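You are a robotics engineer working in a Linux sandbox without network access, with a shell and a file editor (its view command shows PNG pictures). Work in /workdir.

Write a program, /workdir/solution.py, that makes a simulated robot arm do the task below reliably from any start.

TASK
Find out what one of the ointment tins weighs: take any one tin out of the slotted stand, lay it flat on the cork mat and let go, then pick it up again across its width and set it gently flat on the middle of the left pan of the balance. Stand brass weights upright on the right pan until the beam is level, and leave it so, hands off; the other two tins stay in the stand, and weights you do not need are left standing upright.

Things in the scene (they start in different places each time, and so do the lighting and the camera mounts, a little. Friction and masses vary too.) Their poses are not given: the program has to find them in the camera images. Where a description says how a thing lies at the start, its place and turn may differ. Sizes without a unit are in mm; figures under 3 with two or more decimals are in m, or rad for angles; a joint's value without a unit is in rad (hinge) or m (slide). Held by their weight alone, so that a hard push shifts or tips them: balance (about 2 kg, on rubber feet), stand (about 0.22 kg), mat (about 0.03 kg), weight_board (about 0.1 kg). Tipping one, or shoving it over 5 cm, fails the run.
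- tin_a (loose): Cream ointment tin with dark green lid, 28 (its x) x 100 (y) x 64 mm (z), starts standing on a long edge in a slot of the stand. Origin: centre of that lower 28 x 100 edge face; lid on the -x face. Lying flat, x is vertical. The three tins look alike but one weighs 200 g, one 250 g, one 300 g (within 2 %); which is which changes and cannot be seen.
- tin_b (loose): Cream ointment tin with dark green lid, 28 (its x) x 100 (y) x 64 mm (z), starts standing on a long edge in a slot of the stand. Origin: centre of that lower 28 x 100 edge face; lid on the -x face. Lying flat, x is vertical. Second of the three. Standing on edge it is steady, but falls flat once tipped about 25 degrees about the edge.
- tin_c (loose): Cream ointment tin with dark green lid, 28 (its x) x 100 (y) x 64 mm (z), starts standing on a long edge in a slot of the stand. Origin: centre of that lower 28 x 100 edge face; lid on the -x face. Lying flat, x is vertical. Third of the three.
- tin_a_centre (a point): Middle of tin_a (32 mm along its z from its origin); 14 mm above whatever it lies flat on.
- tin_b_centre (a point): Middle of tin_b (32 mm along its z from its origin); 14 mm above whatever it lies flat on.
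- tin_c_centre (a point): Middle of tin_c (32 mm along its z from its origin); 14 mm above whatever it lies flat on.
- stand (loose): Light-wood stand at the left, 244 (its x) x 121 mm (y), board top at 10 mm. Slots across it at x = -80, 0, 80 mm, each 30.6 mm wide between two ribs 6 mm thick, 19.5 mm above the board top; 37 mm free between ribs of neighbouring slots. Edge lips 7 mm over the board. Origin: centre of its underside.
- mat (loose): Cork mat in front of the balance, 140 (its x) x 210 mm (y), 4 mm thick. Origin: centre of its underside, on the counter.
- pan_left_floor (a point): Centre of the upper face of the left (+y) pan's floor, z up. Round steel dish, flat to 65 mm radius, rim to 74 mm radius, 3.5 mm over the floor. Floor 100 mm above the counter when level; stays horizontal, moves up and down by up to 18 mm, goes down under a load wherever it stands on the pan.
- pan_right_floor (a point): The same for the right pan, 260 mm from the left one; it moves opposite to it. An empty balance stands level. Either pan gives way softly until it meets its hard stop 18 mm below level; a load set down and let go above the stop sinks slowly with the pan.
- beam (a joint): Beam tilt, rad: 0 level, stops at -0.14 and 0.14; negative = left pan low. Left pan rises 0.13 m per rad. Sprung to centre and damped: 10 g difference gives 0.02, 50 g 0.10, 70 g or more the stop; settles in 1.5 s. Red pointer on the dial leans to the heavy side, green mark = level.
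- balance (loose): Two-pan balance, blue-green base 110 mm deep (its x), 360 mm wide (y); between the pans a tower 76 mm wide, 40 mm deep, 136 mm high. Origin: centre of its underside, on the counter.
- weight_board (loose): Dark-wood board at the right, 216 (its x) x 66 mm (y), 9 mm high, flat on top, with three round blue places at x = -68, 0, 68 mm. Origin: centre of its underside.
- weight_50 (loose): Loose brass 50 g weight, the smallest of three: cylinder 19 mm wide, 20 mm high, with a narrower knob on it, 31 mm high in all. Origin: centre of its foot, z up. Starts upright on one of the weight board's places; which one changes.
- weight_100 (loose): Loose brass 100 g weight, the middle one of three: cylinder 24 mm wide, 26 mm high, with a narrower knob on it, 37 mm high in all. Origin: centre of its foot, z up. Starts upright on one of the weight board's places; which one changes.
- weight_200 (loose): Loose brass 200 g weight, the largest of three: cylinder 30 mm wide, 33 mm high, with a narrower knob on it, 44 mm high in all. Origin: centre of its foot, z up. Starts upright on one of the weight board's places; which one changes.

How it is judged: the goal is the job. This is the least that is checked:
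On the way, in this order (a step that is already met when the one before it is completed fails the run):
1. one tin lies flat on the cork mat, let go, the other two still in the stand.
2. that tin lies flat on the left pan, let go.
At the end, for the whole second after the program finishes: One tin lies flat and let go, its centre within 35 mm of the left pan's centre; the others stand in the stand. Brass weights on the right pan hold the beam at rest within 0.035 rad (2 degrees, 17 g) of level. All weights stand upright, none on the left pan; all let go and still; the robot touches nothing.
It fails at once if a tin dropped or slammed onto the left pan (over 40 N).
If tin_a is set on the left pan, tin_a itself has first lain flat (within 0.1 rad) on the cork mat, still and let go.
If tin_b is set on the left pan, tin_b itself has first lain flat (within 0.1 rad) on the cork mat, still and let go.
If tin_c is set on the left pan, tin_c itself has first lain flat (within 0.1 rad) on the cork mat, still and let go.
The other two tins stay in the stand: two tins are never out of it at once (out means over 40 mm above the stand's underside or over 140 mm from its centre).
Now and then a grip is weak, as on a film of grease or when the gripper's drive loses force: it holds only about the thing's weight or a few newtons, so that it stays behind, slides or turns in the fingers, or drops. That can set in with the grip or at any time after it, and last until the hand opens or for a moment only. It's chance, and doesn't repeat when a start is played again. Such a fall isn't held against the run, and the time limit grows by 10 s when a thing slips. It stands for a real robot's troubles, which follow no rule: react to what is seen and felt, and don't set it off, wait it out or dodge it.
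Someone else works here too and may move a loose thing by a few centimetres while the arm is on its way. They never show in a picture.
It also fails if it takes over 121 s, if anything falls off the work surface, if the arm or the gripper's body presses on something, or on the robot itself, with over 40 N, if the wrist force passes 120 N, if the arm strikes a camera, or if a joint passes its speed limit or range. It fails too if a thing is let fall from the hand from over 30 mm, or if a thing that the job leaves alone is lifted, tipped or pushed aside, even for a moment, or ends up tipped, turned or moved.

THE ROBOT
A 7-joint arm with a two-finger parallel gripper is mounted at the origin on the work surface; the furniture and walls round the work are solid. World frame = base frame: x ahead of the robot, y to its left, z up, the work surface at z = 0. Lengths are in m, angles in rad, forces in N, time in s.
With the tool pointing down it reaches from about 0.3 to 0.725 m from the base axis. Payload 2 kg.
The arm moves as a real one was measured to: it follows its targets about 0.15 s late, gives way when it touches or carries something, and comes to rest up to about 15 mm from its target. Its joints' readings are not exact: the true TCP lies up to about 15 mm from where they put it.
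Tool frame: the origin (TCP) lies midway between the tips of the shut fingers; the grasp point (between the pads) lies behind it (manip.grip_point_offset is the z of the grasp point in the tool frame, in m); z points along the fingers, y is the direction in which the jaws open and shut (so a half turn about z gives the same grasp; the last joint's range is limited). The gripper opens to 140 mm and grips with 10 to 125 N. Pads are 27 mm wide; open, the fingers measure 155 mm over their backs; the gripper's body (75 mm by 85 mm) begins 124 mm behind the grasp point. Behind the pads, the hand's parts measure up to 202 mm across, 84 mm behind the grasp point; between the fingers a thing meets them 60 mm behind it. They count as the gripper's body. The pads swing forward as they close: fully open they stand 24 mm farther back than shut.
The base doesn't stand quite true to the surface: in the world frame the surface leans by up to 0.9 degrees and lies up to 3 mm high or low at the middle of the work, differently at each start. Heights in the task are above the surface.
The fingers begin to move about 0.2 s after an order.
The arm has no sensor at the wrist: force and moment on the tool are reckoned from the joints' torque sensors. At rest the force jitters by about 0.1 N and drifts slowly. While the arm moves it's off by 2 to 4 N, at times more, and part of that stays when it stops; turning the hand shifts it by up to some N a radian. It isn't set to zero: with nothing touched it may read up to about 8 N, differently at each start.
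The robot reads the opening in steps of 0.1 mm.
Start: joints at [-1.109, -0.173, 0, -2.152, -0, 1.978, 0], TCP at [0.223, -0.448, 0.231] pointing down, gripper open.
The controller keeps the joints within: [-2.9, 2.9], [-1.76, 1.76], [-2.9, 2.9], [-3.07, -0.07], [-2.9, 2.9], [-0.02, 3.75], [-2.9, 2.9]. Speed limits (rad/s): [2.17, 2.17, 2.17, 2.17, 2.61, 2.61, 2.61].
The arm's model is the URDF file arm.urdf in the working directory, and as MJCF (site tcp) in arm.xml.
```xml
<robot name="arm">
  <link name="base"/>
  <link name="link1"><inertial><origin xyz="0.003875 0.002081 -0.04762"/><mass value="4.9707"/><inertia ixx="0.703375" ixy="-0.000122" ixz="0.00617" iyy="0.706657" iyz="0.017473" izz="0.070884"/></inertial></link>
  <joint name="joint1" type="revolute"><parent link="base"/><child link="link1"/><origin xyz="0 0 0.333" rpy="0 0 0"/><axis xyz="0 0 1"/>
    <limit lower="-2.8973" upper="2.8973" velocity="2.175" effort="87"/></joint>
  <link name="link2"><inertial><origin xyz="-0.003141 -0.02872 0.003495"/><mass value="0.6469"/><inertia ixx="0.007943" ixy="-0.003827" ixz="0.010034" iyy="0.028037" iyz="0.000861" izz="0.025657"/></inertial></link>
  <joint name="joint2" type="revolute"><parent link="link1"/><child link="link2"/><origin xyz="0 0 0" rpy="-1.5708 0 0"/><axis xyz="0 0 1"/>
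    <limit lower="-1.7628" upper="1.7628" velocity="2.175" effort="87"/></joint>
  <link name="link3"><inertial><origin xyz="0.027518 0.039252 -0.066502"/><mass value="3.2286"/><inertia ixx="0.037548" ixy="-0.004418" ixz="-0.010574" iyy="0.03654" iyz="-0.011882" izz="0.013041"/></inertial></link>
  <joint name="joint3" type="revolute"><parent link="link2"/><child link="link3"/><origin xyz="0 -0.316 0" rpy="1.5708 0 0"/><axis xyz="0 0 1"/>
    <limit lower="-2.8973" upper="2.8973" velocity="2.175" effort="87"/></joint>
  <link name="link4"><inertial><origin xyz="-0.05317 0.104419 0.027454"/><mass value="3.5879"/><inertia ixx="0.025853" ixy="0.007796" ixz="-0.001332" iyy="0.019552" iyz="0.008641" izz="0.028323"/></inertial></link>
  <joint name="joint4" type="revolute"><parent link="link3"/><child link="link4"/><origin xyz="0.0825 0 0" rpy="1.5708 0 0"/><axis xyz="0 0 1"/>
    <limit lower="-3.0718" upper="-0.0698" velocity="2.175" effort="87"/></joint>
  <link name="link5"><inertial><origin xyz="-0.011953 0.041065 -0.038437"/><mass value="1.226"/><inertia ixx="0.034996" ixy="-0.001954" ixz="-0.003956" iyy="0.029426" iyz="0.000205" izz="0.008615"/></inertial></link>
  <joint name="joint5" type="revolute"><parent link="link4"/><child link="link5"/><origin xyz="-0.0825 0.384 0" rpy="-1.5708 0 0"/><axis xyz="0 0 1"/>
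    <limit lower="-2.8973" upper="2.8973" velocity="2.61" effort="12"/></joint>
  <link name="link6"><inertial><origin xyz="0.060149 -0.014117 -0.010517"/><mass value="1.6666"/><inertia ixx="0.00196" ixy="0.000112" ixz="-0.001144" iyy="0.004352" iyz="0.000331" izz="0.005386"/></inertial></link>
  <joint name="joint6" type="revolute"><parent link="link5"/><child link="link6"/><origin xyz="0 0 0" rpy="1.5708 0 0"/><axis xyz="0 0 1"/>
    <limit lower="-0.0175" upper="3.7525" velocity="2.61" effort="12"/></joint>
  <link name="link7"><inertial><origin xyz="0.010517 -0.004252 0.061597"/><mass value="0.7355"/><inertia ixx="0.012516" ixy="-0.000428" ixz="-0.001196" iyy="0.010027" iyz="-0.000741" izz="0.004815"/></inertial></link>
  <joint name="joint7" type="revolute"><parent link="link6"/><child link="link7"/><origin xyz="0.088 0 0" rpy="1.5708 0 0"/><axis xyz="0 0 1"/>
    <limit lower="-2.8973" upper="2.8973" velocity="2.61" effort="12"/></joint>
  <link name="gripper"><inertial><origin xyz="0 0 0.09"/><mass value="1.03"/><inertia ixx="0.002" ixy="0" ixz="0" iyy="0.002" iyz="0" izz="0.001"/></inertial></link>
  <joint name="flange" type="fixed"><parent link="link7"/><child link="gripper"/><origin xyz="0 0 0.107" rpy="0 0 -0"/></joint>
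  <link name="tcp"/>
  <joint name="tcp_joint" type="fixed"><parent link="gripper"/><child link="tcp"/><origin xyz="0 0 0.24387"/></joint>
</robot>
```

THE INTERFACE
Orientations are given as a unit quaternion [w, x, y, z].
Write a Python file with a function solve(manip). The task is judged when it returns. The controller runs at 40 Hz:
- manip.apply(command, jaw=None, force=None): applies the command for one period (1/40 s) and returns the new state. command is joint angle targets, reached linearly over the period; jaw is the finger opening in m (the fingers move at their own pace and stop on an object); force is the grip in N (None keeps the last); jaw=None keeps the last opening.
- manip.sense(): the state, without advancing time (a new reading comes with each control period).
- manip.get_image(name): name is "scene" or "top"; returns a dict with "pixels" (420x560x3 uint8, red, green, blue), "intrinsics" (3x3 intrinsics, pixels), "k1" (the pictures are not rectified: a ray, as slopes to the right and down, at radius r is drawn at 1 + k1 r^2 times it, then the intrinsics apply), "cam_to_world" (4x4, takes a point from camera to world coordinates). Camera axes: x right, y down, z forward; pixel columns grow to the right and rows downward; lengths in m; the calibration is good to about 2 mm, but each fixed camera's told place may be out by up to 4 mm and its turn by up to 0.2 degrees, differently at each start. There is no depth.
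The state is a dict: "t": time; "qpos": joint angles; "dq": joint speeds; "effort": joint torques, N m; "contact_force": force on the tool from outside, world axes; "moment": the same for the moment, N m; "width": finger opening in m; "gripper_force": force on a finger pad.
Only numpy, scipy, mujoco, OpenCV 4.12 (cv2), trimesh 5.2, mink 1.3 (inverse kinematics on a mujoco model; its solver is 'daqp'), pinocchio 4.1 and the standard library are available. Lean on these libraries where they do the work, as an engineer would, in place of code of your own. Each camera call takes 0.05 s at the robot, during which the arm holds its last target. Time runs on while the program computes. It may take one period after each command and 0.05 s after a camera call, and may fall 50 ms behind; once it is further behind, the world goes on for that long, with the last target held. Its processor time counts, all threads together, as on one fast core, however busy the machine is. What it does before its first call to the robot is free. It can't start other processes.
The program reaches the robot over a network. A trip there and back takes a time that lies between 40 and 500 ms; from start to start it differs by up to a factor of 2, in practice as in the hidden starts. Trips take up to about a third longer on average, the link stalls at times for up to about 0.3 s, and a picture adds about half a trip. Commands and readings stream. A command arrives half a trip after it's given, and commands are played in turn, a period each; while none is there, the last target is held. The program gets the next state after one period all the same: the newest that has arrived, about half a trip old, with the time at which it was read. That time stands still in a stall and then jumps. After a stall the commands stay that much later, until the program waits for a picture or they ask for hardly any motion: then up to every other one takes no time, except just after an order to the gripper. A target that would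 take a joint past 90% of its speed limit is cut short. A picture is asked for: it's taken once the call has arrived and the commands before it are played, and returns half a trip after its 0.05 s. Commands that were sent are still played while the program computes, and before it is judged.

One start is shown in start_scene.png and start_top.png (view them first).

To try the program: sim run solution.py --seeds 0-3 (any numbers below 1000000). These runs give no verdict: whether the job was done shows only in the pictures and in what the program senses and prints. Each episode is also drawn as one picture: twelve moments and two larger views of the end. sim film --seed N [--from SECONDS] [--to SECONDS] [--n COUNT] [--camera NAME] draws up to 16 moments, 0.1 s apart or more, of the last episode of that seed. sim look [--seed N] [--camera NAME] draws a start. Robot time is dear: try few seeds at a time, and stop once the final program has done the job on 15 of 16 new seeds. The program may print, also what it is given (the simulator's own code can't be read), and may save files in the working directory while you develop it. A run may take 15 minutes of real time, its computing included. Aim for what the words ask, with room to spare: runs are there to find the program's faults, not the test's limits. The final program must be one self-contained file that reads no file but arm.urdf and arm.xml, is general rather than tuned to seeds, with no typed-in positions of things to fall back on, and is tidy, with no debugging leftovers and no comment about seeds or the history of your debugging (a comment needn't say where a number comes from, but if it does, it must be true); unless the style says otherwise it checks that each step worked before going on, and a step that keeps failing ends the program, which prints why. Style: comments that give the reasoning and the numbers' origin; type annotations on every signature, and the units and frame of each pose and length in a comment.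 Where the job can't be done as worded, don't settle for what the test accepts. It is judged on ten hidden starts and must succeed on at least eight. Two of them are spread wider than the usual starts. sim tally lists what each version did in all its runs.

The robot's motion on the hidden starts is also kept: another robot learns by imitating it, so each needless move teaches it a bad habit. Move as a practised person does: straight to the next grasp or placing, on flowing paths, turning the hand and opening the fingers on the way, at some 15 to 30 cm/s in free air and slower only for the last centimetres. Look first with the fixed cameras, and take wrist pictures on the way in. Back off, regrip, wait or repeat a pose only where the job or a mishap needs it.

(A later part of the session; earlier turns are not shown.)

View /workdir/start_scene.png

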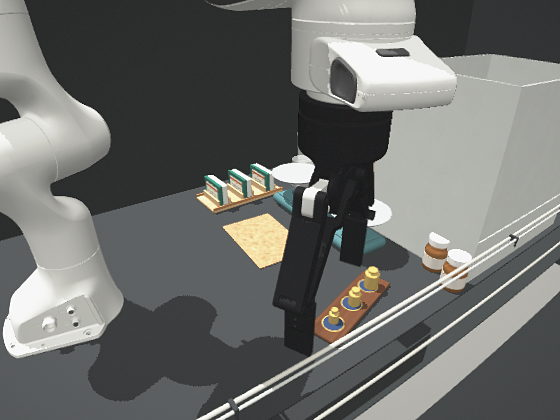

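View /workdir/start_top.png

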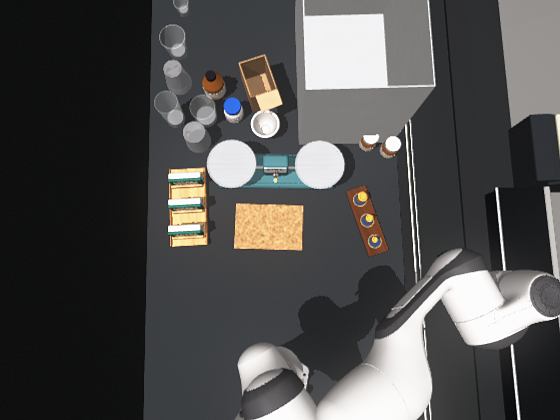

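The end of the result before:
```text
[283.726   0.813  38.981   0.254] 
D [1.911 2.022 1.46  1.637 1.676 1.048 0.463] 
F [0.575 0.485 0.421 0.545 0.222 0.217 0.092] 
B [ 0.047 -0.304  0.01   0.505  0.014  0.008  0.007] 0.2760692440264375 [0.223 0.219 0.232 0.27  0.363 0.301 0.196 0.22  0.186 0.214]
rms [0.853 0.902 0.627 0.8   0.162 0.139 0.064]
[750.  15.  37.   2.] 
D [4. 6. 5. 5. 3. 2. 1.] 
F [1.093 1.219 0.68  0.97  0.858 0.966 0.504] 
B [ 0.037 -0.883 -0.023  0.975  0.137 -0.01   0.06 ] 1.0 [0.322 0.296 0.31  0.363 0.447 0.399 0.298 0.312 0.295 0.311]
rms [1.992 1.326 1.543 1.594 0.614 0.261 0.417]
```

```bash
cd /workdir/dev; cat >> u.py <<'E'
def plot(name,panels,W=1700,H=200):
    out=[]
    cols=[(200,0,0),(0,140,0),(0,0,220),(200,120,0),(150,0,150),(0,150,150),(0,0,0)]
    xs=np.concatenate([np.asarray(x) for _,p in panels for x,y in p]);x0,x1=xs.min(),xs.max()
    for title,p in panels:
        im=np.full((H,W,3),255,np.uint8);ys=np.concatenate([y for x,y in p]);y0,y1=ys.min(),ys.max()+1e-9
        for t in range(int(x0)+1,int(x1)+1):
            X=int((t-x0)/(x1-x0)*W);cv2.line(im,(X,0),(X,H),(225,225,225));cv2.putText(im,str(t),(X,H-3),0,.35,(90,90,90))
        Y=int(H-5-(0-y0)/(y1-y0)*(H-10));cv2.line(im,(0,Y),(W,Y),(180,180,180))
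        for (x,y),c in zip(p,cols):
            cv2.polylines(im,[np.c_[(np.asarray(x)-x0)/(x1-x0)*W,H-5-(np.asarray(y)-y0)/(y1-y0)*(H-10)].astype(np.int32)],False,c,1,cv2.LINE_AA)
        cv2.putText(im,'%s [%.4g, %.4g]'%(title,y0,y1),(5,14),0,.5,(0,0,0));im[-1]=0;out.append(im)
    save(name,np.vstack(out))
E
cat > dyn3.py <<'E'
exec(open('dyn.py').read().split('for d in pics')[0])
from scipy.interpolate import interp1d
idx=[d['i'] for d in pics]+[len(log)]
segs=[]
m.opt.gravity[:]=0;m.opt.timestep=.005;m.opt.integrator=3;m.dof_solref[:]=[.01,1];m.dof_solimp[:,:2]=.999
for a,b in zip(idx[:-3],idx[1:-2]):
    L=log[a:b];t=np.array([s['t'] for _,_,s in L]);Q=np.array([s['qpos'] for _,_,s in L]);C=np.array([q for q,_,_ in L])
    if np.ptp(C,axis=0).max()<.1: continue
    t0=np.median(t-np.arange(len(t))*.025);segs.append((t-t0,Q,C))
n=len(segs);d=mujoco.MjData(m);J=np.zeros((6,7))
def sim(x,seg,dl):
    t,Q,C=seg;kx=np.repeat(x[:2],3);dx=np.repeat(x[2:4],3);m.dof_damping[:]=x[4:11];m.dof_frictionloss[:]=np.abs(x[11:18]);B=x[18:25];kq=np.diag(Kq)*x[25]
    mujoco.mj_resetData(m,d);d.qpos[:]=Q[0];T=np.arange(0,t[-1]+.02,.005);c=interp1d(np.arange(len(C))*.025+dl,C,axis=0,bounds_error=False,fill_value=(C[0],C[-1]))(T);o=[]
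    for k in range(len(T)):
        o.append(d.qpos.copy());mujoco.mj_step1(m,d);mujoco.mj_jac(m,d,J[:3],J[3:],d.xpos[-1],m.nbody-1);e=c[k]-d.qpos
        d.qfrc_applied[:]=kq*e+J.T@(kx*(J@e)-dx*(J@d.qvel))-B;mujoco.mj_step2(m,d)
    return interp1d(T,np.array(o),axis=0,bounds_error=False,fill_value=(o[0],o[-1]))(t)
def res(x): return np.concatenate([(sim(x,s,dl)-s[1]).ravel() for s,dl in zip(segs,x[26:])])
x0=np.r_[750,15,37,2,4,6,5,5,3,2,1,.7,.9,.7,.9,.7,.9,.5,0,-1.2,0,.9,0,0,.06,1,[.3]*n]
r=least_squares(res,x0,loss='soft_l1',f_scale=.003,x_scale=np.abs(x0)+.3,diff_step=None,max_nfev=14,jac=lambda x:(lambda r0:np.array([(res(x+np.eye(len(x))[i]*h)-r0)/h for i,h in enumerate(.01*(np.abs(x0)+.3))]).T)(res(x)));x=r.x
print(x[:4],'\nD',x[4:11],'\nF',x[11:18],'\nB',x[18:25],x[25],x[26:]);R=res(x).reshape(-1,7);print(np.sqrt((R**2).mean(0))*1000)
E=np.vstack([s[1]-interp1d(np.arange(len(s[2]))*.025+dl+.12,s[2],axis=0,bounds_error=False,fill_value=(s[2][0],s[2][-1]))(s[0]) for s,dl in zip(segs,x[26:])]);T=np.arange(len(R))*.025
plot('a',[('j%d'%(j+1),[(T,E[:,j]),(T,R[:,j])]) for j in range(7)],H=150)
E
time python dyn3.py
```

View /workdir/pics/a.png

```text
[713.252  14.963  38.056   2.058] 
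D [4.373 6.452 4.982 5.073 2.979 1.974 0.955] 
F [0.768 0.915 0.666 0.889 0.709 0.877 0.464] 
B [ 0.007 -1.072 -0.007  0.955  0.002 -0.003  0.063] 0.9046002219699624 [0.319 0.293 0.305 0.354 0.441 0.443 0.413 0.311 0.288 0.301]
[7.593 8.715 2.957 9.503 8.35  8.596 6.488]

real	0m24.768s
user	0m28.224s
sys	0m0.136s
```

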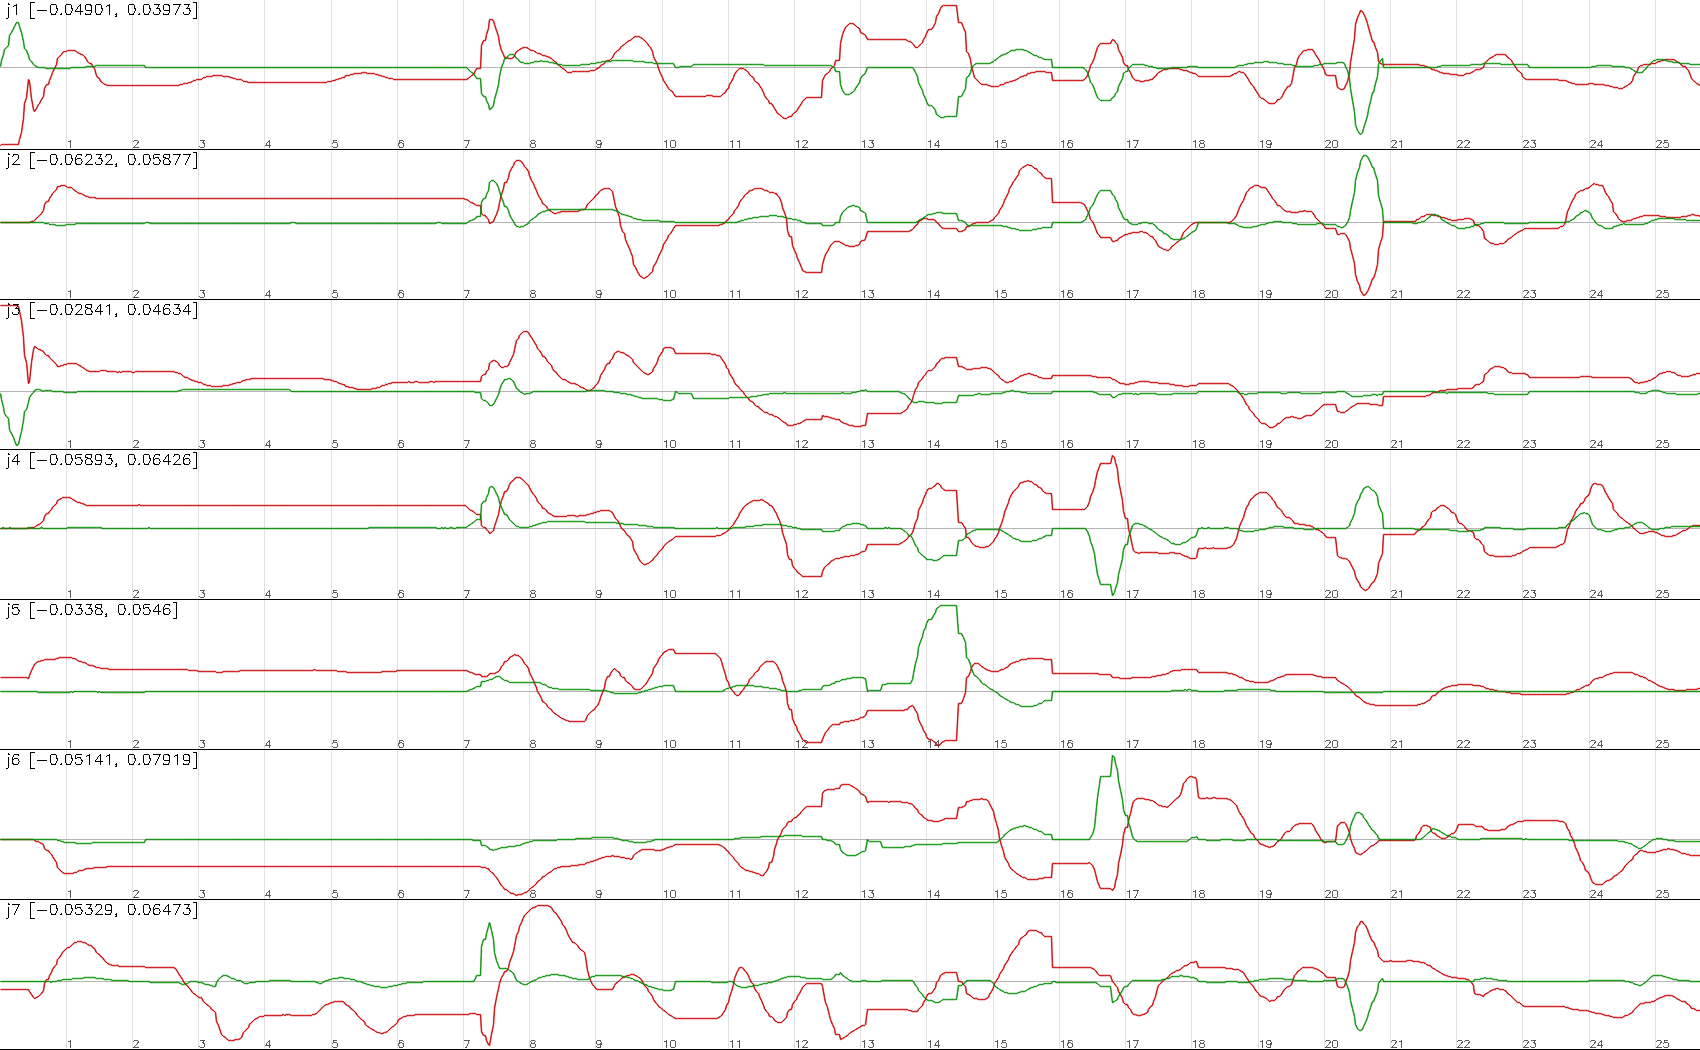

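```bash
cd /workdir/dev; python -c "
from u import *
log,pics=pickle.load(open(sorted(glob.glob('../data/p1*'))[0],'rb'))
P={d['name']:d for d in pics}
s=P['tin']['scene']['pixels'];w=P['w']['scene']['pixels'];t=P['tin']['top']['pixels']
save('a',np.vstack([crop(s,180,155,400,275,8,.8),np.hstack([crop(s,325,260,435,340,8,.8),crop(w,325,260,435,340,8,.8)])]))
np.set_printoptions(linewidth=200)
print('tin col top',t[238:256,190].tolist())
print('tin row scene',s[197,190:220].tolist())
print('weight row',s[303,348:372].tolist());print('weight row shadow',w[303,348:372].tolist())
print('weight top',t[214,378:400].tolist())
print('mat',t[240,260],s[240,255],P['mat']['scene']['pixels'][250,255],'teal',t[190,290],t[166,290],s[245,360],s[188,336],'pan',t[165,243],s[210,360],P['rpan']['scene']['pixels'][215,360],'bin',s[180,420],t[130,350])
"
```

View /workdir/pics/a.png

```text
tin col top [[251, 226, 165], [252, 229, 166], [249, 232, 204], [247, 248, 248], [254, 254, 254], [254, 254, 253], [254, 254, 254], [255, 255, 255], [255, 255, 255], [166, 208, 194], [52, 139, 119], [46, 123, 107], [85, 85, 73], [185, 144, 114], [247, 208, 152], [241, 197, 140], [222, 167, 117], [255, 236, 179]]
tin row scene [[255, 255, 213], [243, 212, 163], [166, 134, 106], [169, 136, 107], [159, 131, 103], [157, 130, 104], [162, 133, 106], [163, 135, 107], [159, 131, 104], [201, 162, 126], [252, 230, 181], [253, 240, 197], [222, 194, 159], [172, 164, 148], [189, 184, 166], [154, 159, 144], [91, 110, 99], [73, 98, 88], [75, 100, 89], [72, 99, 88], [113, 132, 122], [179, 180, 172], [187, 188, 180], [186, 188, 180], [184, 185, 180], [175, 177, 173], [252, 234, 192], [251, 240, 196], [247, 230, 182], [247, 236, 192]]
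weight row [[103, 102, 99], [120, 99, 85], [135, 100, 81], [131, 94, 75], [159, 127, 86], [248, 228, 141], [251, 246, 165], [234, 205, 124], [159, 133, 87], [164, 138, 90], [168, 143, 92], [169, 143, 93], [169, 143, 92], [167, 142, 93], [166, 141, 92], [160, 135, 88], [254, 242, 152], [222, 184, 115], [133, 102, 77], [126, 94, 74], [131, 96, 77], [132, 99, 76], [132, 99, 76], [135, 100, 78]]
weight row shadow [[71, 70, 67], [77, 67, 59], [84, 69, 58], [78, 63, 55], [135, 115, 78], [168, 144, 93], [170, 145, 93], [170, 144, 94], [170, 143, 93], [169, 144, 93], [171, 147, 95], [173, 147, 94], [171, 145, 92], [170, 146, 94], [171, 145, 94], [172, 147, 95], [175, 151, 96], [135, 114, 79], [89, 74, 60], [80, 66, 57], [82, 68, 58], [83, 69, 59], [83, 69, 58], [85, 70, 59]]
weight top [[98, 58, 38], [98, 57, 37], [92, 51, 31], [210, 169, 100], [88, 94, 134], [135, 107, 66], [148, 111, 48], [192, 147, 68], [255, 246, 129], [255, 247, 134], [224, 176, 82], [250, 228, 113], [254, 237, 125], [251, 230, 115], [250, 228, 113], [243, 207, 102], [254, 227, 110], [172, 120, 60], [117, 67, 43], [119, 66, 41], [67, 49, 41], [57, 59, 63]]
mat [230 178 120] [242 216 161] [141 114  89] teal [115 172 180] [106 164 172] [ 84 107 110] [ 91 114 117] pan [237 237 238] [241 242 243] [152 155 155] bin [180 183 179] [130 131 128]
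```

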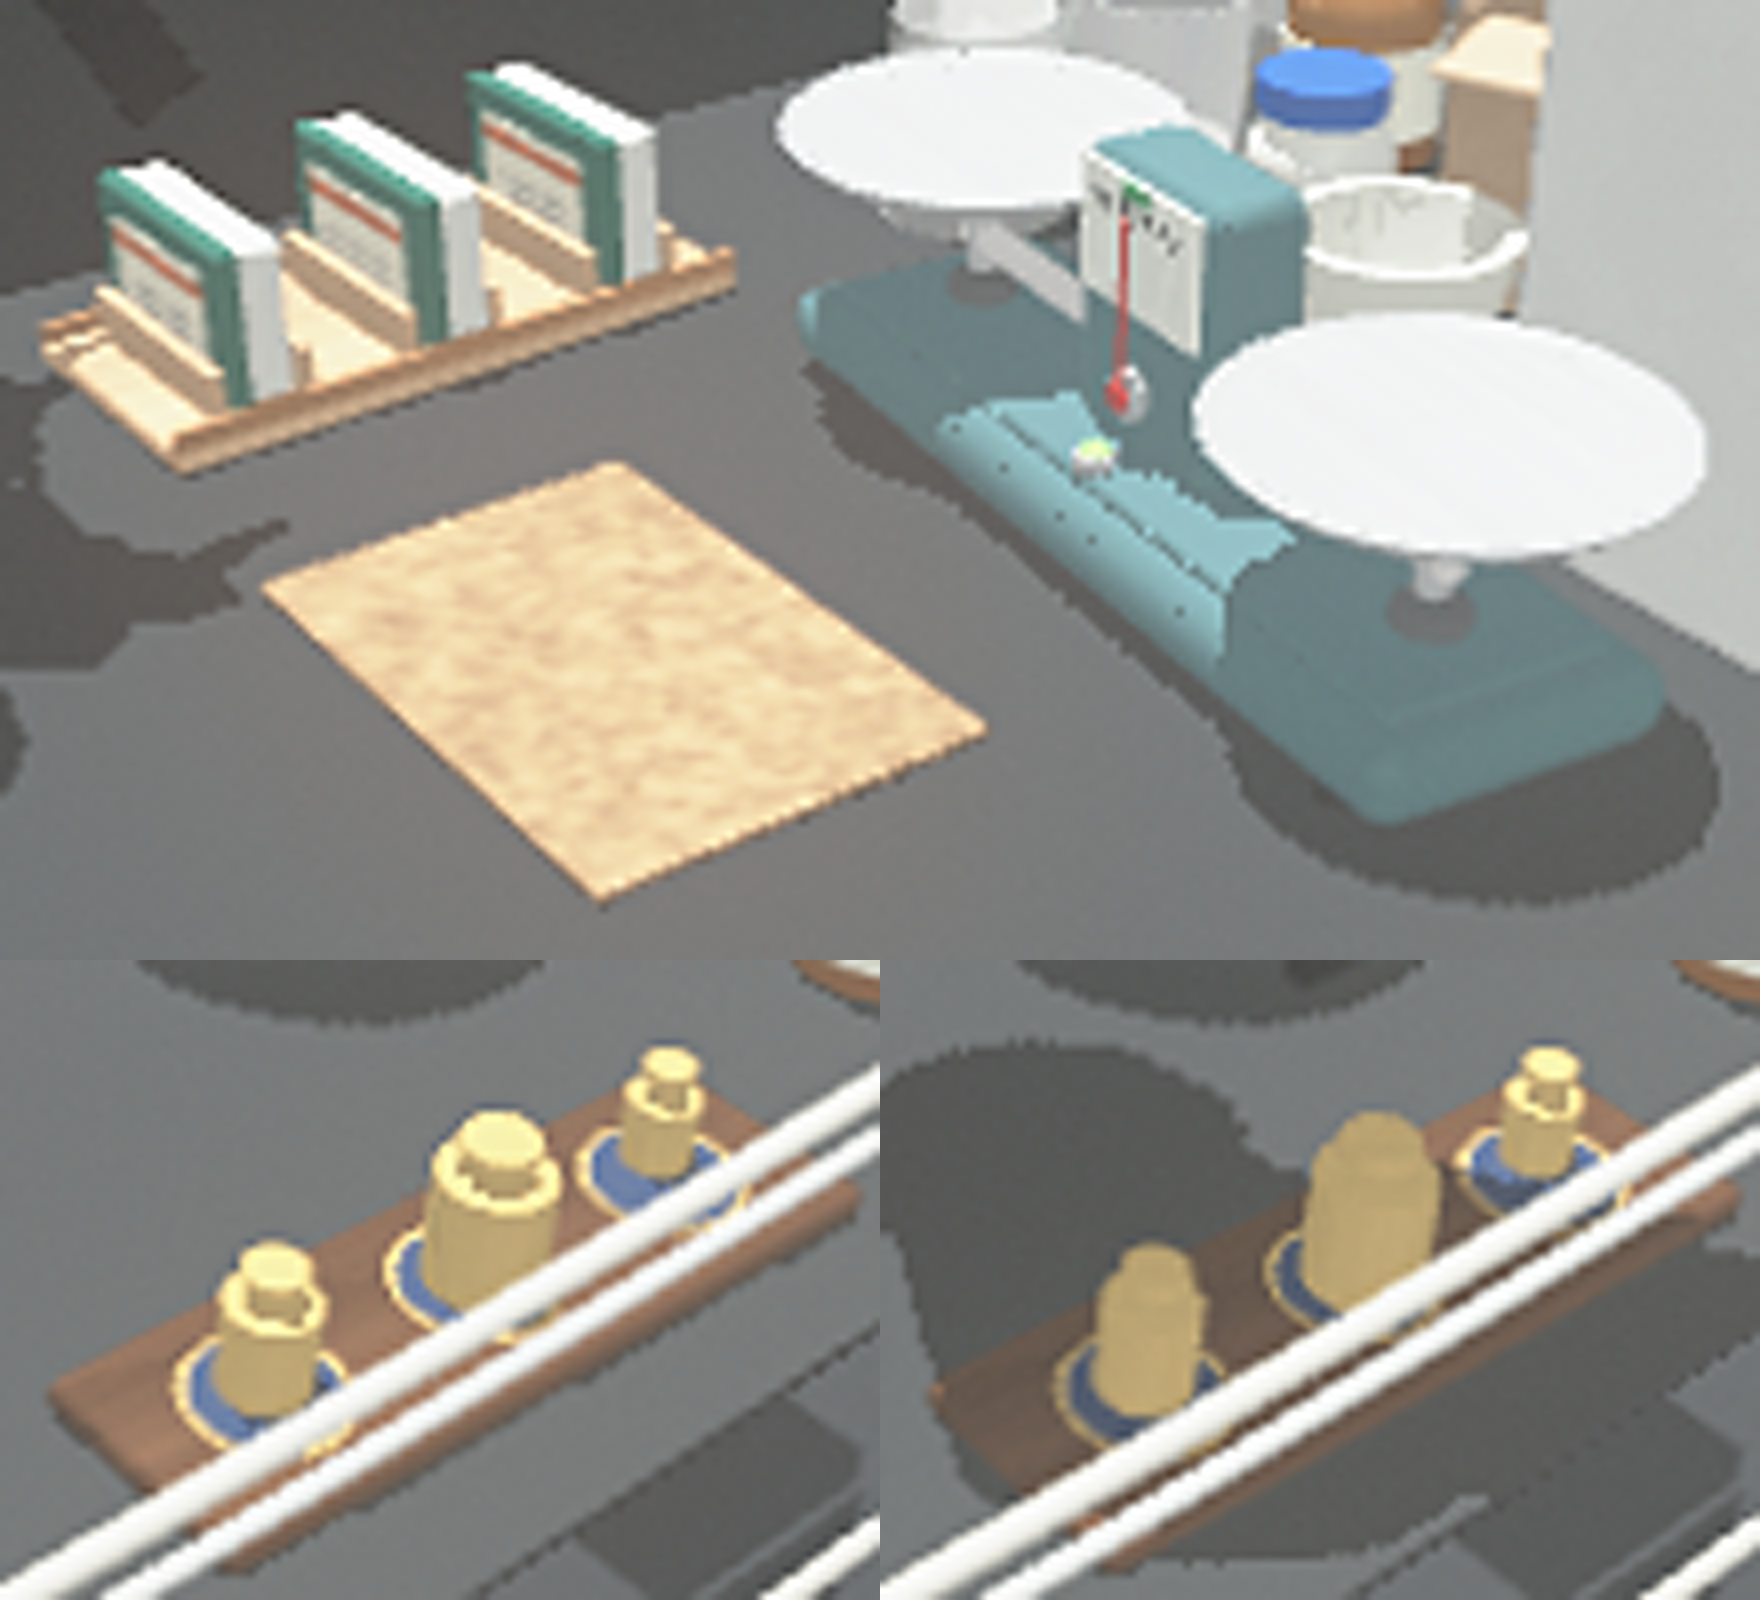

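```bash
cd /workdir; mkdir -p src; cat > src/10_geometry.py <<'E'
from __future__ import annotations

import itertools
from collections.abc import Callable, Iterable, Sequence
from dataclasses import dataclass, field, replace
from typing import Any

import cv2
import mink
import mujoco
import numpy as np
from scipy.linalg import block_diag
from scipy.spatial.transform import Rotation

Array = np.ndarray
MM = 1e-3
DEG = np.pi / 180
X, Y, Z = np.eye(3)


class Failure(Exception):
    """A step cannot be done; the text says why."""


# ======================================================================================
# Geometry
# ======================================================================================

def turn(rotvec: Array) -> Array:
    """3x3 matrix of a rotation vector (rad)."""
    return cv2.Rodrigues(np.asarray(rotvec, float))[0]


def pose(position: Sequence[float] = (0, 0, 0), rotation: Array = np.eye(3)) -> Array:
    """4x4 pose from a position (m) and a rotation matrix, in the frame they are given in."""
    result = np.eye(4)
    result[:3, :3], result[:3, 3] = rotation, position
    return result


def shifted(frame: Array, offset: Array) -> Array:
    """The pose moved by offset (m, in the frame the pose is given in), not turned."""
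    return pose(frame[:3, 3] + offset, frame[:3, :3])


def nudged(frame: Array, step: Array) -> Array:
    """The pose moved by step[:3] (m) and turned about its own origin by step[3:] (rad)."""
    return pose(frame[:3, 3] + step[:3], turn(step[3:]) @ frame[:3, :3])


def step_between(start: Array, end: Array) -> Array:
    """The step (m, rad) for which nudged(start, step) is end."""
    rotvec = Rotation.from_matrix(end[:3, :3] @ start[:3, :3].T).as_rotvec()
    return np.r_[end[:3, 3] - start[:3, 3], rotvec]


def carry(frame: Array, points: Array) -> Array:
    """Points (m) given in a frame, expressed in the frame its pose is given in."""
    return points @ frame[:3, :3].T + frame[:3, 3]


def flat_distance(a: Array, b: Array) -> float:
    """Horizontal distance (m) between the origins of two poses in the table frame."""
    return float(np.linalg.norm(a[:2, 3] - b[:2, 3]))


# A paint names the mix of red, green and blue that rises on stepping from the
# surroundings onto a surface. The colour differences keep their sign in shadow.
NONE, DARK, BRIGHT, GREEN, LABEL, CREAM, BRASS, CORK, WOOD, TEAL = range(10)
PAINT_MIX = np.array([[0, 0, 0], [-.33, -.33, -.33], [.2, .2, .2], [-1, 1, 0], [1, -1, 0],
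                      [-.4, 0, .7], [0, .8, -.8], [.8, 0, -.8], [1, -1, 0], [-1, .5, .5]],
                     np.float32)


@dataclass
class Shape:
    """A set of boxes and cylinders (axis along their own z), all in one frame."""
    frames: Array  # (n, 4, 4) pose of each solid's centre, m
    halves: Array  # (n, 3) half sizes, m
    rounds: Array  # (n,) true for a cylinder
    paints: Array  # (n,) paint of each solid; NONE is not looked for in pictures

    def at(self, frame: Array) -> Shape:
        """The shape carried to a pose (m)."""
        return Shape(frame @ self.frames, self.halves, self.rounds, self.paints)

    def grown(self, margin: float) -> Shape:
        """The shape thickened all round by margin (m)."""
        return Shape(self.frames, self.halves + margin, self.rounds, self.paints)

    def local(self, points: Array) -> Array:
        """Points (k, 3; m) in the frame of each solid: (n, k, 3)."""
        return (points - self.frames[:, None, :3, 3]) @ self.frames[:, :3, :3]

    def distance(self, points: Array) -> Array:
        """Distance (m) of each point from the nearest solid, negative inside."""
        local = self.local(points)
        out = np.abs(local) - self.halves[:, None]
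        radial = np.hypot(local[self.rounds, :, 0], local[self.rounds, :, 1])
        out[self.rounds, :, 0] = radial - self.halves[self.rounds, :1]
        out[self.rounds, :, 1] = -1.0
        gap = np.linalg.norm(np.maximum(out, 0), axis=2) + np.minimum(out.max(axis=2), 0)
        return gap.min(axis=0)

    def entry(self, eye: Array, targets: Array) -> Array:
        """Where each ray from eye through a target (m) enters each solid, (n, k), as a
        share of the way to the target; infinite for a miss."""
        start = self.local(eye[None])
        way = self.local(targets) - start + 1e-12
        middle, reach = -start / way, self.halves[:, None] / np.abs(way)
        near, far = (middle - reach).max(axis=2), (middle + reach).min(axis=2)
        start, way = start[self.rounds, :, :2], way[self.rounds, :, :2]
        square = (way ** 2).sum(axis=2)
        middle = -(start * way).sum(axis=2) / square
        excess = (start ** 2).sum(axis=2) - self.halves[self.rounds, :1] ** 2
        reach = np.sqrt(np.maximum(middle ** 2 - excess / square, 0))
        near[self.rounds] = np.maximum(near[self.rounds], middle - reach)
        far[self.rounds] = np.minimum(far[self.rounds], middle + reach)
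        return np.where((near < far) & (far > 0), near, np.inf)

    def corners(self, index: int) -> Array:
        """Points (m) whose convex hull is the solid of that index."""
        unit = CYLINDER_POINTS if self.rounds[index] else BOX_POINTS
        return carry(self.frames[index], unit * self.halves[index])

    def skin(self, spacing: float) -> Array:
        """Points (m) on the outlines of the solids' cross-sections, about spacing apart."""
        points = []
        for frame, half, is_round in zip(self.frames, self.halves, self.rounds):
            ring = CYLINDER_POINTS[:40:4, :2] if is_round else BOX_RING
            levels = np.linspace(-1, 1, 2 + int(2 * half[2] / spacing))
            unit = np.c_[np.tile(ring, (len(levels), 1)), np.repeat(levels, len(ring))]
            points.append(carry(frame, unit * half))
        return np.vstack(points)


BOX_POINTS = np.array(list(itertools.product((-1.0, 1.0), repeat=3)))
BOX_RING = np.array([(x, y) for x in (-1.0, 0.0, 1.0) for y in (-1.0, 1.0)])
CYLINDER_POINTS = np.array([(np.cos(a), np.sin(a), z) for z in (-1, 1)
                            for a in np.arange(40) * 9 * DEG])


def join(*shapes: Shape) -> Shape:
    """One shape of several that are given in the same frame."""
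    return Shape(*(np.concatenate([getattr(shape, name) for shape in shapes])
                   for name in ("frames", "halves", "rounds", "paints")))


def box(centre: Sequence[float], size: Sequence[float], paint: int = NONE) -> Shape:
    """A box along the axes of its owner's frame; centre and full size in mm."""
    return Shape(pose(np.multiply(centre, MM))[None], np.multiply([size], MM / 2),
                 np.array([False]), np.array([paint]))


def disc(diameter: float, low: float, high: float, paint: int = NONE) -> Shape:
    """A cylinder on the z axis of its owner's frame from z = low to high; all in mm."""
    solid = box((0, 0, (low + high) / 2), (diameter, diameter, high - low), paint)
    return replace(solid, rounds=np.array([True]))


def link(start: Sequence[float], end: Sequence[float], width: float, thickness: float) -> Shape:
    """A finger link between two (y, z) points of the tool frame, width along x; all in mm."""
    dy, dz = np.subtract(end, start)
    centre = np.r_[0, np.add(start, end) / 2] * MM
    return box((0, 0, 0), (width, thickness, np.hypot(dy, dz)), DARK).at(
        pose(centre, turn(-X * np.arctan2(dy, dz))))
E
cat > src/30_vision.py <<'E'
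# ======================================================================================
# Vision: outlines of the known shapes are fitted to colour edges
# ======================================================================================

# The calibration vector: what the robot is told wrongly, all zero at first.
JOINTS = slice(0, 7)  # true minus read joint angles, rad
LEAN = slice(7, 10)  # base against table: height (m), turn about x and y (rad)
MOUNTS = {"top": slice(10, 16), "scene": slice(16, 22)}  # cameras, base frame: m, rad
# Standard deviations: about half the limits that the task gives (15 mm at the TCP; 3 mm
# and 0.9 degrees for the table; 4 mm and 0.2 degrees for a camera).
CALIBRATION_SPREAD = np.r_[[0.006] * 7, 1.8 * MM, [0.45 * DEG] * 2,
                           ([2.5 * MM] * 3 + [0.12 * DEG] * 3) * 2]
LEAN_PIVOT = 0.5 * X  # the middle of the arm's reach, m, base frame
EDGE_CONTRAST = 4.0  # grey levels a pixel at which an edge counts as clear; noise is about 1
EDGE_SPREAD = 1.0  # px for one outline point; generous, as neighbours err together


def base_pose(calibration: Array) -> Array:
    """Pose of the robot's base in the table frame (m)."""
    height, *lean = calibration[LEAN]
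    rotation = turn(np.r_[lean, 0])
    return pose(LEAN_PIVOT - rotation @ LEAN_PIVOT + height * Z, rotation)


class View:
    """One picture and its camera."""

    def __init__(self, name: str, image: dict[str, Any]) -> None:
        self.name = name
        self.pixels = np.asarray(image["pixels"], np.float32)
        self.intrinsics = np.asarray(image["intrinsics"], float)
        self.k1 = float(image["k1"])
        self.told = np.asarray(image["cam_to_world"], float)  # camera in the base frame, m
        self.slopes: dict[int, Array] = {}

    def camera(self, calibration: Array) -> Array:
        """Pose of the camera in the table frame (m)."""
        return base_pose(calibration) @ nudged(self.told, calibration[MOUNTS[self.name]])

    def project(self, camera: Array, points: Array) -> Array:
        """Pixels of points (m, table frame) for a camera pose (m, table frame)."""
        local = (points - camera[:3, 3]) @ camera[:3, :3]
        ray = local[:, :2] / local[:, 2:]
        ray *= 1 + self.k1 * (ray ** 2).sum(axis=1, keepdims=True)
        return ray * self.intrinsics.diagonal()[:2] + self.intrinsics[:2, 2]

    def on_level(self, camera: Array, pixels: Array, height: float) -> Array:
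        """The points (m, table frame) at a height (m) that are drawn at these pixels."""
        slopes = cv2.undistortPoints(np.asarray(pixels, float).reshape(-1, 1, 2),
                                     self.intrinsics, np.array([self.k1, 0, 0, 0]))[:, 0]
        rays = np.c_[slopes, np.ones(len(slopes))] @ camera[:3, :3].T
        return camera[:3, 3] + rays * (height - camera[2, 3]) / rays[:, 2:]

    def slope(self, paint: int) -> Array:
        """Gradient of a paint's colour mix, grey levels a pixel: (rows, columns, 2)."""
        if paint not in self.slopes:
            mix = cv2.transform(self.pixels, PAINT_MIX[paint][None])
            self.slopes[paint] = cv2.merge([cv2.Sobel(mix, -1, 1, 0, scale=1 / 8),
                                            cv2.Sobel(mix, -1, 0, 1, scale=1 / 8)])
        return self.slopes[paint]


@dataclass
class Outline:
    """Points along the visible rim of a shape in one picture."""
    solids: Array  # index of the solid each point is on
    places: Array  # (k, 3) place on that solid, in shares of its half sizes
    pixels: Array  # (k, 2)
    normals: Array  # (k, 2) outward, in the picture
    paints: Array
    share: float  # how much of the rim is not hidden by other things

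    def points(self, shape: Shape) -> Array:
        """The same places on a moved copy of the shape (m, in the copy's frame)."""
        frames = shape.frames[self.solids]
        local = self.places * shape.halves[self.solids]
        return np.einsum("kij,kj->ki", frames[:, :3, :3], local) + frames[:, :3, 3]


def outline(view: View, camera: Array, shape: Shape, others: Shape | None) -> Outline:
    """Where the shape should show colour edges; others may hide it. Table frame, m."""
    solids, points, normals = [], [], []
    for index in np.flatnonzero(shape.paints):
        corners = shape.corners(index)
        pixels = view.project(camera, corners)
        hull = cv2.convexHull(pixels.astype(np.float32), returnPoints=False)[:, 0]
        hull = np.r_[hull, hull[0]]
        sides = np.diff(pixels[hull], axis=0)
        lengths = np.linalg.norm(sides, axis=1) + 1e-9
        ends = np.r_[0, np.cumsum(lengths)]
        count = int(np.clip(ends[-1] / 2, 16, 60))
        along = np.interp((np.arange(count) + 0.5) * ends[-1] / count, ends, range(len(ends)))
        side = along.astype(int)
        part = (along - side)[:, None]
        points.append(corners[hull[side]] * (1 - part) + corners[hull[side + 1]] * part)
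        normals.append(sides[side, ::-1] * (1, -1) / lengths[side, None])
        solids.append(np.full(count, index))
    solids, points, normals = map(np.concatenate, (solids, points, normals))
    paints, eye = shape.paints[solids], camera[:3, 3]
    pixels = view.project(camera, points)
    # There is no edge where the same paint goes on just outside, or where the shape's
    # own parts (more than 0.4 % of the way nearer, some 4 mm) stand in front.
    pixel_size = np.linalg.norm(points - eye, axis=1, keepdims=True) / view.intrinsics[0, 0]
    outside = points + 1.2 * pixel_size * (normals @ camera[:3, :2].T)
    goes_on = np.isfinite(shape.entry(eye, outside)) & (shape.paints[:, None] == paints)
    in_front = (shape.entry(eye, points) < 0.996) & (shape.paints[:, None] != paints)
    rim = ~(goes_on | in_front).any(axis=0)
    keep = rim & ((pixels > 2) & (pixels < np.array(view.pixels.shape[1::-1]) - 3)).all(axis=1)
    if others is not None:
        keep &= others.entry(eye, points).min(axis=0) > 0.996
    solids, frames = solids[keep], shape.frames[solids[keep]]
    local = np.einsum("kij,ki->kj", frames[:, :3, :3], points[keep] - frames[:, :3, 3])
    return Outline(solids, local / shape.halves[solids], pixels[keep], normals[keep],
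                   paints[keep], keep.sum() / max(rim.sum(), 1))


def clarity(slope: Array) -> Array:
    """Gradients scaled to a length of at most 1, so that shade and glare count alike."""
    return slope / np.sqrt(slope[..., :1] ** 2 + slope[..., 1:] ** 2 + EDGE_CONTRAST ** 2)


def edges(view: View, rim: Outline, reach: float) -> tuple[Array, Array]:
    """For each outline point, how far outward (px) its colour edge lies, looking about
    reach (px) to either side, and how clear that edge is (0 to 1)."""
    offsets = np.arange(-8, 9) * 0.5
    grid = (rim.pixels[:, None] + offsets[:, None] * rim.normals[:, None]).astype(np.float32)
    slope = np.zeros_like(grid)
    for paint in np.unique(rim.paints):
        rows = rim.paints == paint
        slope[rows] = cv2.remap(view.slope(paint), grid[rows], None, cv2.INTER_LINEAR)
    fall = np.maximum(-np.einsum("koi,ki->ko", slope, rim.normals), 0)
    is_peak = (fall[:, 1:-1] >= fall[:, :-2]) & (fall[:, 1:-1] >= fall[:, 2:])
    clear = np.maximum(-np.einsum("koi,ki->ko", clarity(slope), rim.normals), 0) ** 2
    merit = is_peak * clear[:, 1:-1] * np.exp(-0.5 * (offsets[1:-1] / reach) ** 2)
    peak = merit.argmax(axis=1) + 1
    around = fall * (np.abs(offsets - offsets[peak, None]) <= 1.0)
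    around = np.maximum(around - 0.5 * around.max(axis=1, keepdims=True), 0) + 1e-9
    found = clear[np.arange(len(peak)), peak] * (merit.max(axis=1) > 0)
    return around @ offsets / around.sum(axis=1), found


class Window:
    """A part of a picture over which outlines are slid to find where they fit."""

    def __init__(self, view: View, blur: float) -> None:
        self.view, self.blur = view, blur  # blur in px: the misfit that is forgiven
        self.maps: dict[int, Sequence[Array]] = {}

    def scores(self, rim: Outline, reach: int) -> Array:
        """Mean edge clarity under the outline for each shift of up to reach (px)."""
        total = np.zeros((2 * reach + 1,) * 2, np.float32)
        pad = SEARCH_LIMIT
        for paint in np.unique(rim.paints):
            if paint not in self.maps:
                clear = cv2.GaussianBlur(clarity(self.view.slope(paint)), (0, 0), self.blur)
                self.maps[paint] = cv2.split(cv2.copyMakeBorder(clear, *[pad] * 4, 0))
        corners = np.rint(rim.pixels).astype(int) + pad - reach
        for (u, v), normal, paint in zip(corners.tolist(), rim.normals.tolist(), rim.paints):
            for part, weight in zip(self.maps[paint], normal):
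                total -= weight * part[v:v + len(total), u:u + len(total)]
        return total / max(len(corners), 1)


SEARCH_LIMIT = 130  # px


@dataclass
class Fit:
    """The outcome of fitting a model to pictures."""
    values: Array
    covariance: Array
    score: float  # share of the visible outline that lies on a clear edge
    share: float  # share of the outline that is visible


Model = Callable[[Array], tuple[Array, Shape]]  # values -> calibration, shape in the table frame


def fit(views: Sequence[View], model: Model, start: Array, mean: Array, covariance: Array,
        others: Shape | None, reaches: Sequence[float] = (2.0, 1.2, 0.8)) -> Fit:
    """Robust Gauss-Newton fit of a model's values to the edges, with a Gaussian prior."""
    values, prior = np.array(start, float), np.linalg.inv(covariance)
    tiny = 1e-5
    for reach in reaches:
        variants = [model(values + step) for step in np.eye(len(values) + 1)[:, 1:] * tiny]
        rows, gaps, weights, shares = [], [], [], []
        for view in views:
            cameras = [view.camera(calibration) for calibration, _ in variants]
            rim = outline(view, cameras[0], variants[0][1], others)
            shares.append(rim.share)
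            if len(rim.pixels):
                moved = np.array([view.project(camera, rim.points(shape))
                                  for camera, (_, shape) in zip(cameras, variants)])
                rows.append(np.einsum("pki,ki->kp", moved[1:] - moved[0], rim.normals) / tiny)
                gap, clear = edges(view, rim, reach)
                gaps.append(gap)
                weights.append(clear)
        if not rows:
            return Fit(np.array(mean, float), covariance, 0.0, 0.0)
        rows, gaps, weights = map(np.concatenate, (rows, gaps, weights))
        step = np.zeros_like(values)
        for _ in range(3):
            trust = weights / (1 + ((gaps - rows @ step) / (0.7 * reach)) ** 2) ** 2
            weighted = rows.T * trust / EDGE_SPREAD ** 2
            information = weighted @ rows + prior
            step = np.linalg.solve(information, weighted @ gaps + prior @ (mean - values))
        values += step
    score = np.mean(weights * np.exp(-0.5 * ((gaps - rows @ step) / 0.7) ** 2))
    return Fit(values, np.linalg.inv(information), float(score), float(max(shares)))
E
cat > dev/handfit.py <<'E'
exec(open('../src/10_geometry.py').read());exec(open('../src/30_vision.py').read())
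from kin import fk
from u import *
np.set_printoptions(precision=2,suppress=True,linewidth=170)
names='padL backT backLo backHi pz inW inT oz outW outT er ea bodyD bodyHi l7D l7Hi palmW palmT palmHi'.split()
D0=np.array([65,12,-80,-45,-182.4,35,11,-186,27,10,45,50,75,-195,88,-252,75,35,-165.])
def hand(w,D):
    padL,backT,backLo,backHi,pz,inW,inT,oz,outW,outT,er,ea,bodyD,bodyHi,l7D,l7Hi,palmW,palmT,palmHi=D
    th=np.arcsin(np.sin(-2.8*DEG)+w/.2);r=100*(np.cos(2.8*DEG)-np.cos(th));a=100*np.array([np.sin(th),np.cos(th)]);h=w*500
    e=np.array([30.6,oz])+er*np.array([np.sin(th+ea*DEG),np.cos(th+ea*DEG)])
    f=join(box((0,h+3.75,-r-padL/2),(27,7.5,padL),DARK),box((0,h+backT/2,-r+(backLo+backHi)/2),(27,backT,backHi-backLo),DARK),
      link((12.7,pz),a+(12.7,pz),inW,inT),link(e,a+(30.6,oz),outW,outT),replace(link((30.6,oz),e,12,18),paints=np.array([NONE])))
    return join(f,f.at(pose(rotation=turn(Z*np.pi))),disc(bodyD,-244,bodyHi,DARK),disc(l7D,-300,l7Hi,NONE),box((0,0,(bodyHi+palmHi)/2),(palmT,palmW,palmHi-bodyHi),DARK))
def tool(q,c):
    p,R=fk(q+c[JOINTS]);return base_pose(c)@pose(p,R)
def draw(view,c,shape,s=5,others=None,half=70,g=.6):
    cam=view.camera(c);rim=outline(view,cam,shape,others)
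    m=view.project(cam,shape.frames[:,:3,3]).mean(0).astype(int);x0,y0=np.clip(m-half,0,[560-2*half,420-2*half])
    im=crop(view.pixels.astype(np.uint8),x0,y0,x0+2*half,y0+2*half,s,g).copy()
    for p in rim.pixels: cv2.circle(im,tuple(((p-[x0,y0]+.5)*s).astype(int).tolist()),1,(255,0,0),-1)
    return im
if __name__=='__main__':
    log,pics=pickle.load(open(sorted(glob.glob('../data/p1*'))[0],'rb'))
    items=[(d['name'],View(k,d[k]),d['s_'+k]) for d in pics for k in('scene','top') if k in d and (k=='scene' and d['name'] not in('lay',) or k=='top' and d['name'] in('lay',))]
    c=np.zeros(22);D=D0.copy()
    T=[]
    for n,v,s in items:
        sh=hand(s['width'],D).at(tool(s['qpos'],c));rim=outline(v,v.camera(c),sh,None);S=Window(v,1.).scores(rim,14);k=np.unravel_index(S.argmax(),S.shape);print(n,v.name,np.array(k[::-1])-14,S.max())
        T.append(draw(v,c,sh,3,half=100))
    save('a',np.vstack([np.hstack([T[i] for i in r]) for r in((0,7,9),(10,12,16))]))
E
cd dev; python handfit.py
```

View /workdir/pics/a.png

```text
start scene [ 5 -2] 0.2838626
geo scene [ 0 -1] 0.48838148
geo scene [ 0 -2] 0.49334994
geo scene [ 0 -2] 0.4887526
geo scene [ 0 -2] 0.45680678
geo scene [ 0 -2] 0.4702281
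geo scene [  1 -12] 0.2889528
geo scene [ 0 -2] 0.3399842
geo scene [ 0 -1] 0.26971492
geo scene [0 9] 0.29537448
geo scene [-1  8] 0.2819536
tin scene [-1  0] 0.4275618
lay top [-6 -3] 0.42310354
mat scene [-2 -1] 0.46054476
lpan scene [-2  0] 0.3366506
w scene [-2 -1] 0.36466104
rpan scene [-2 -1] 0.33367112
low scene [-2 -1] 0.40610364
touch scene [-2 -1] 0.39994255
```

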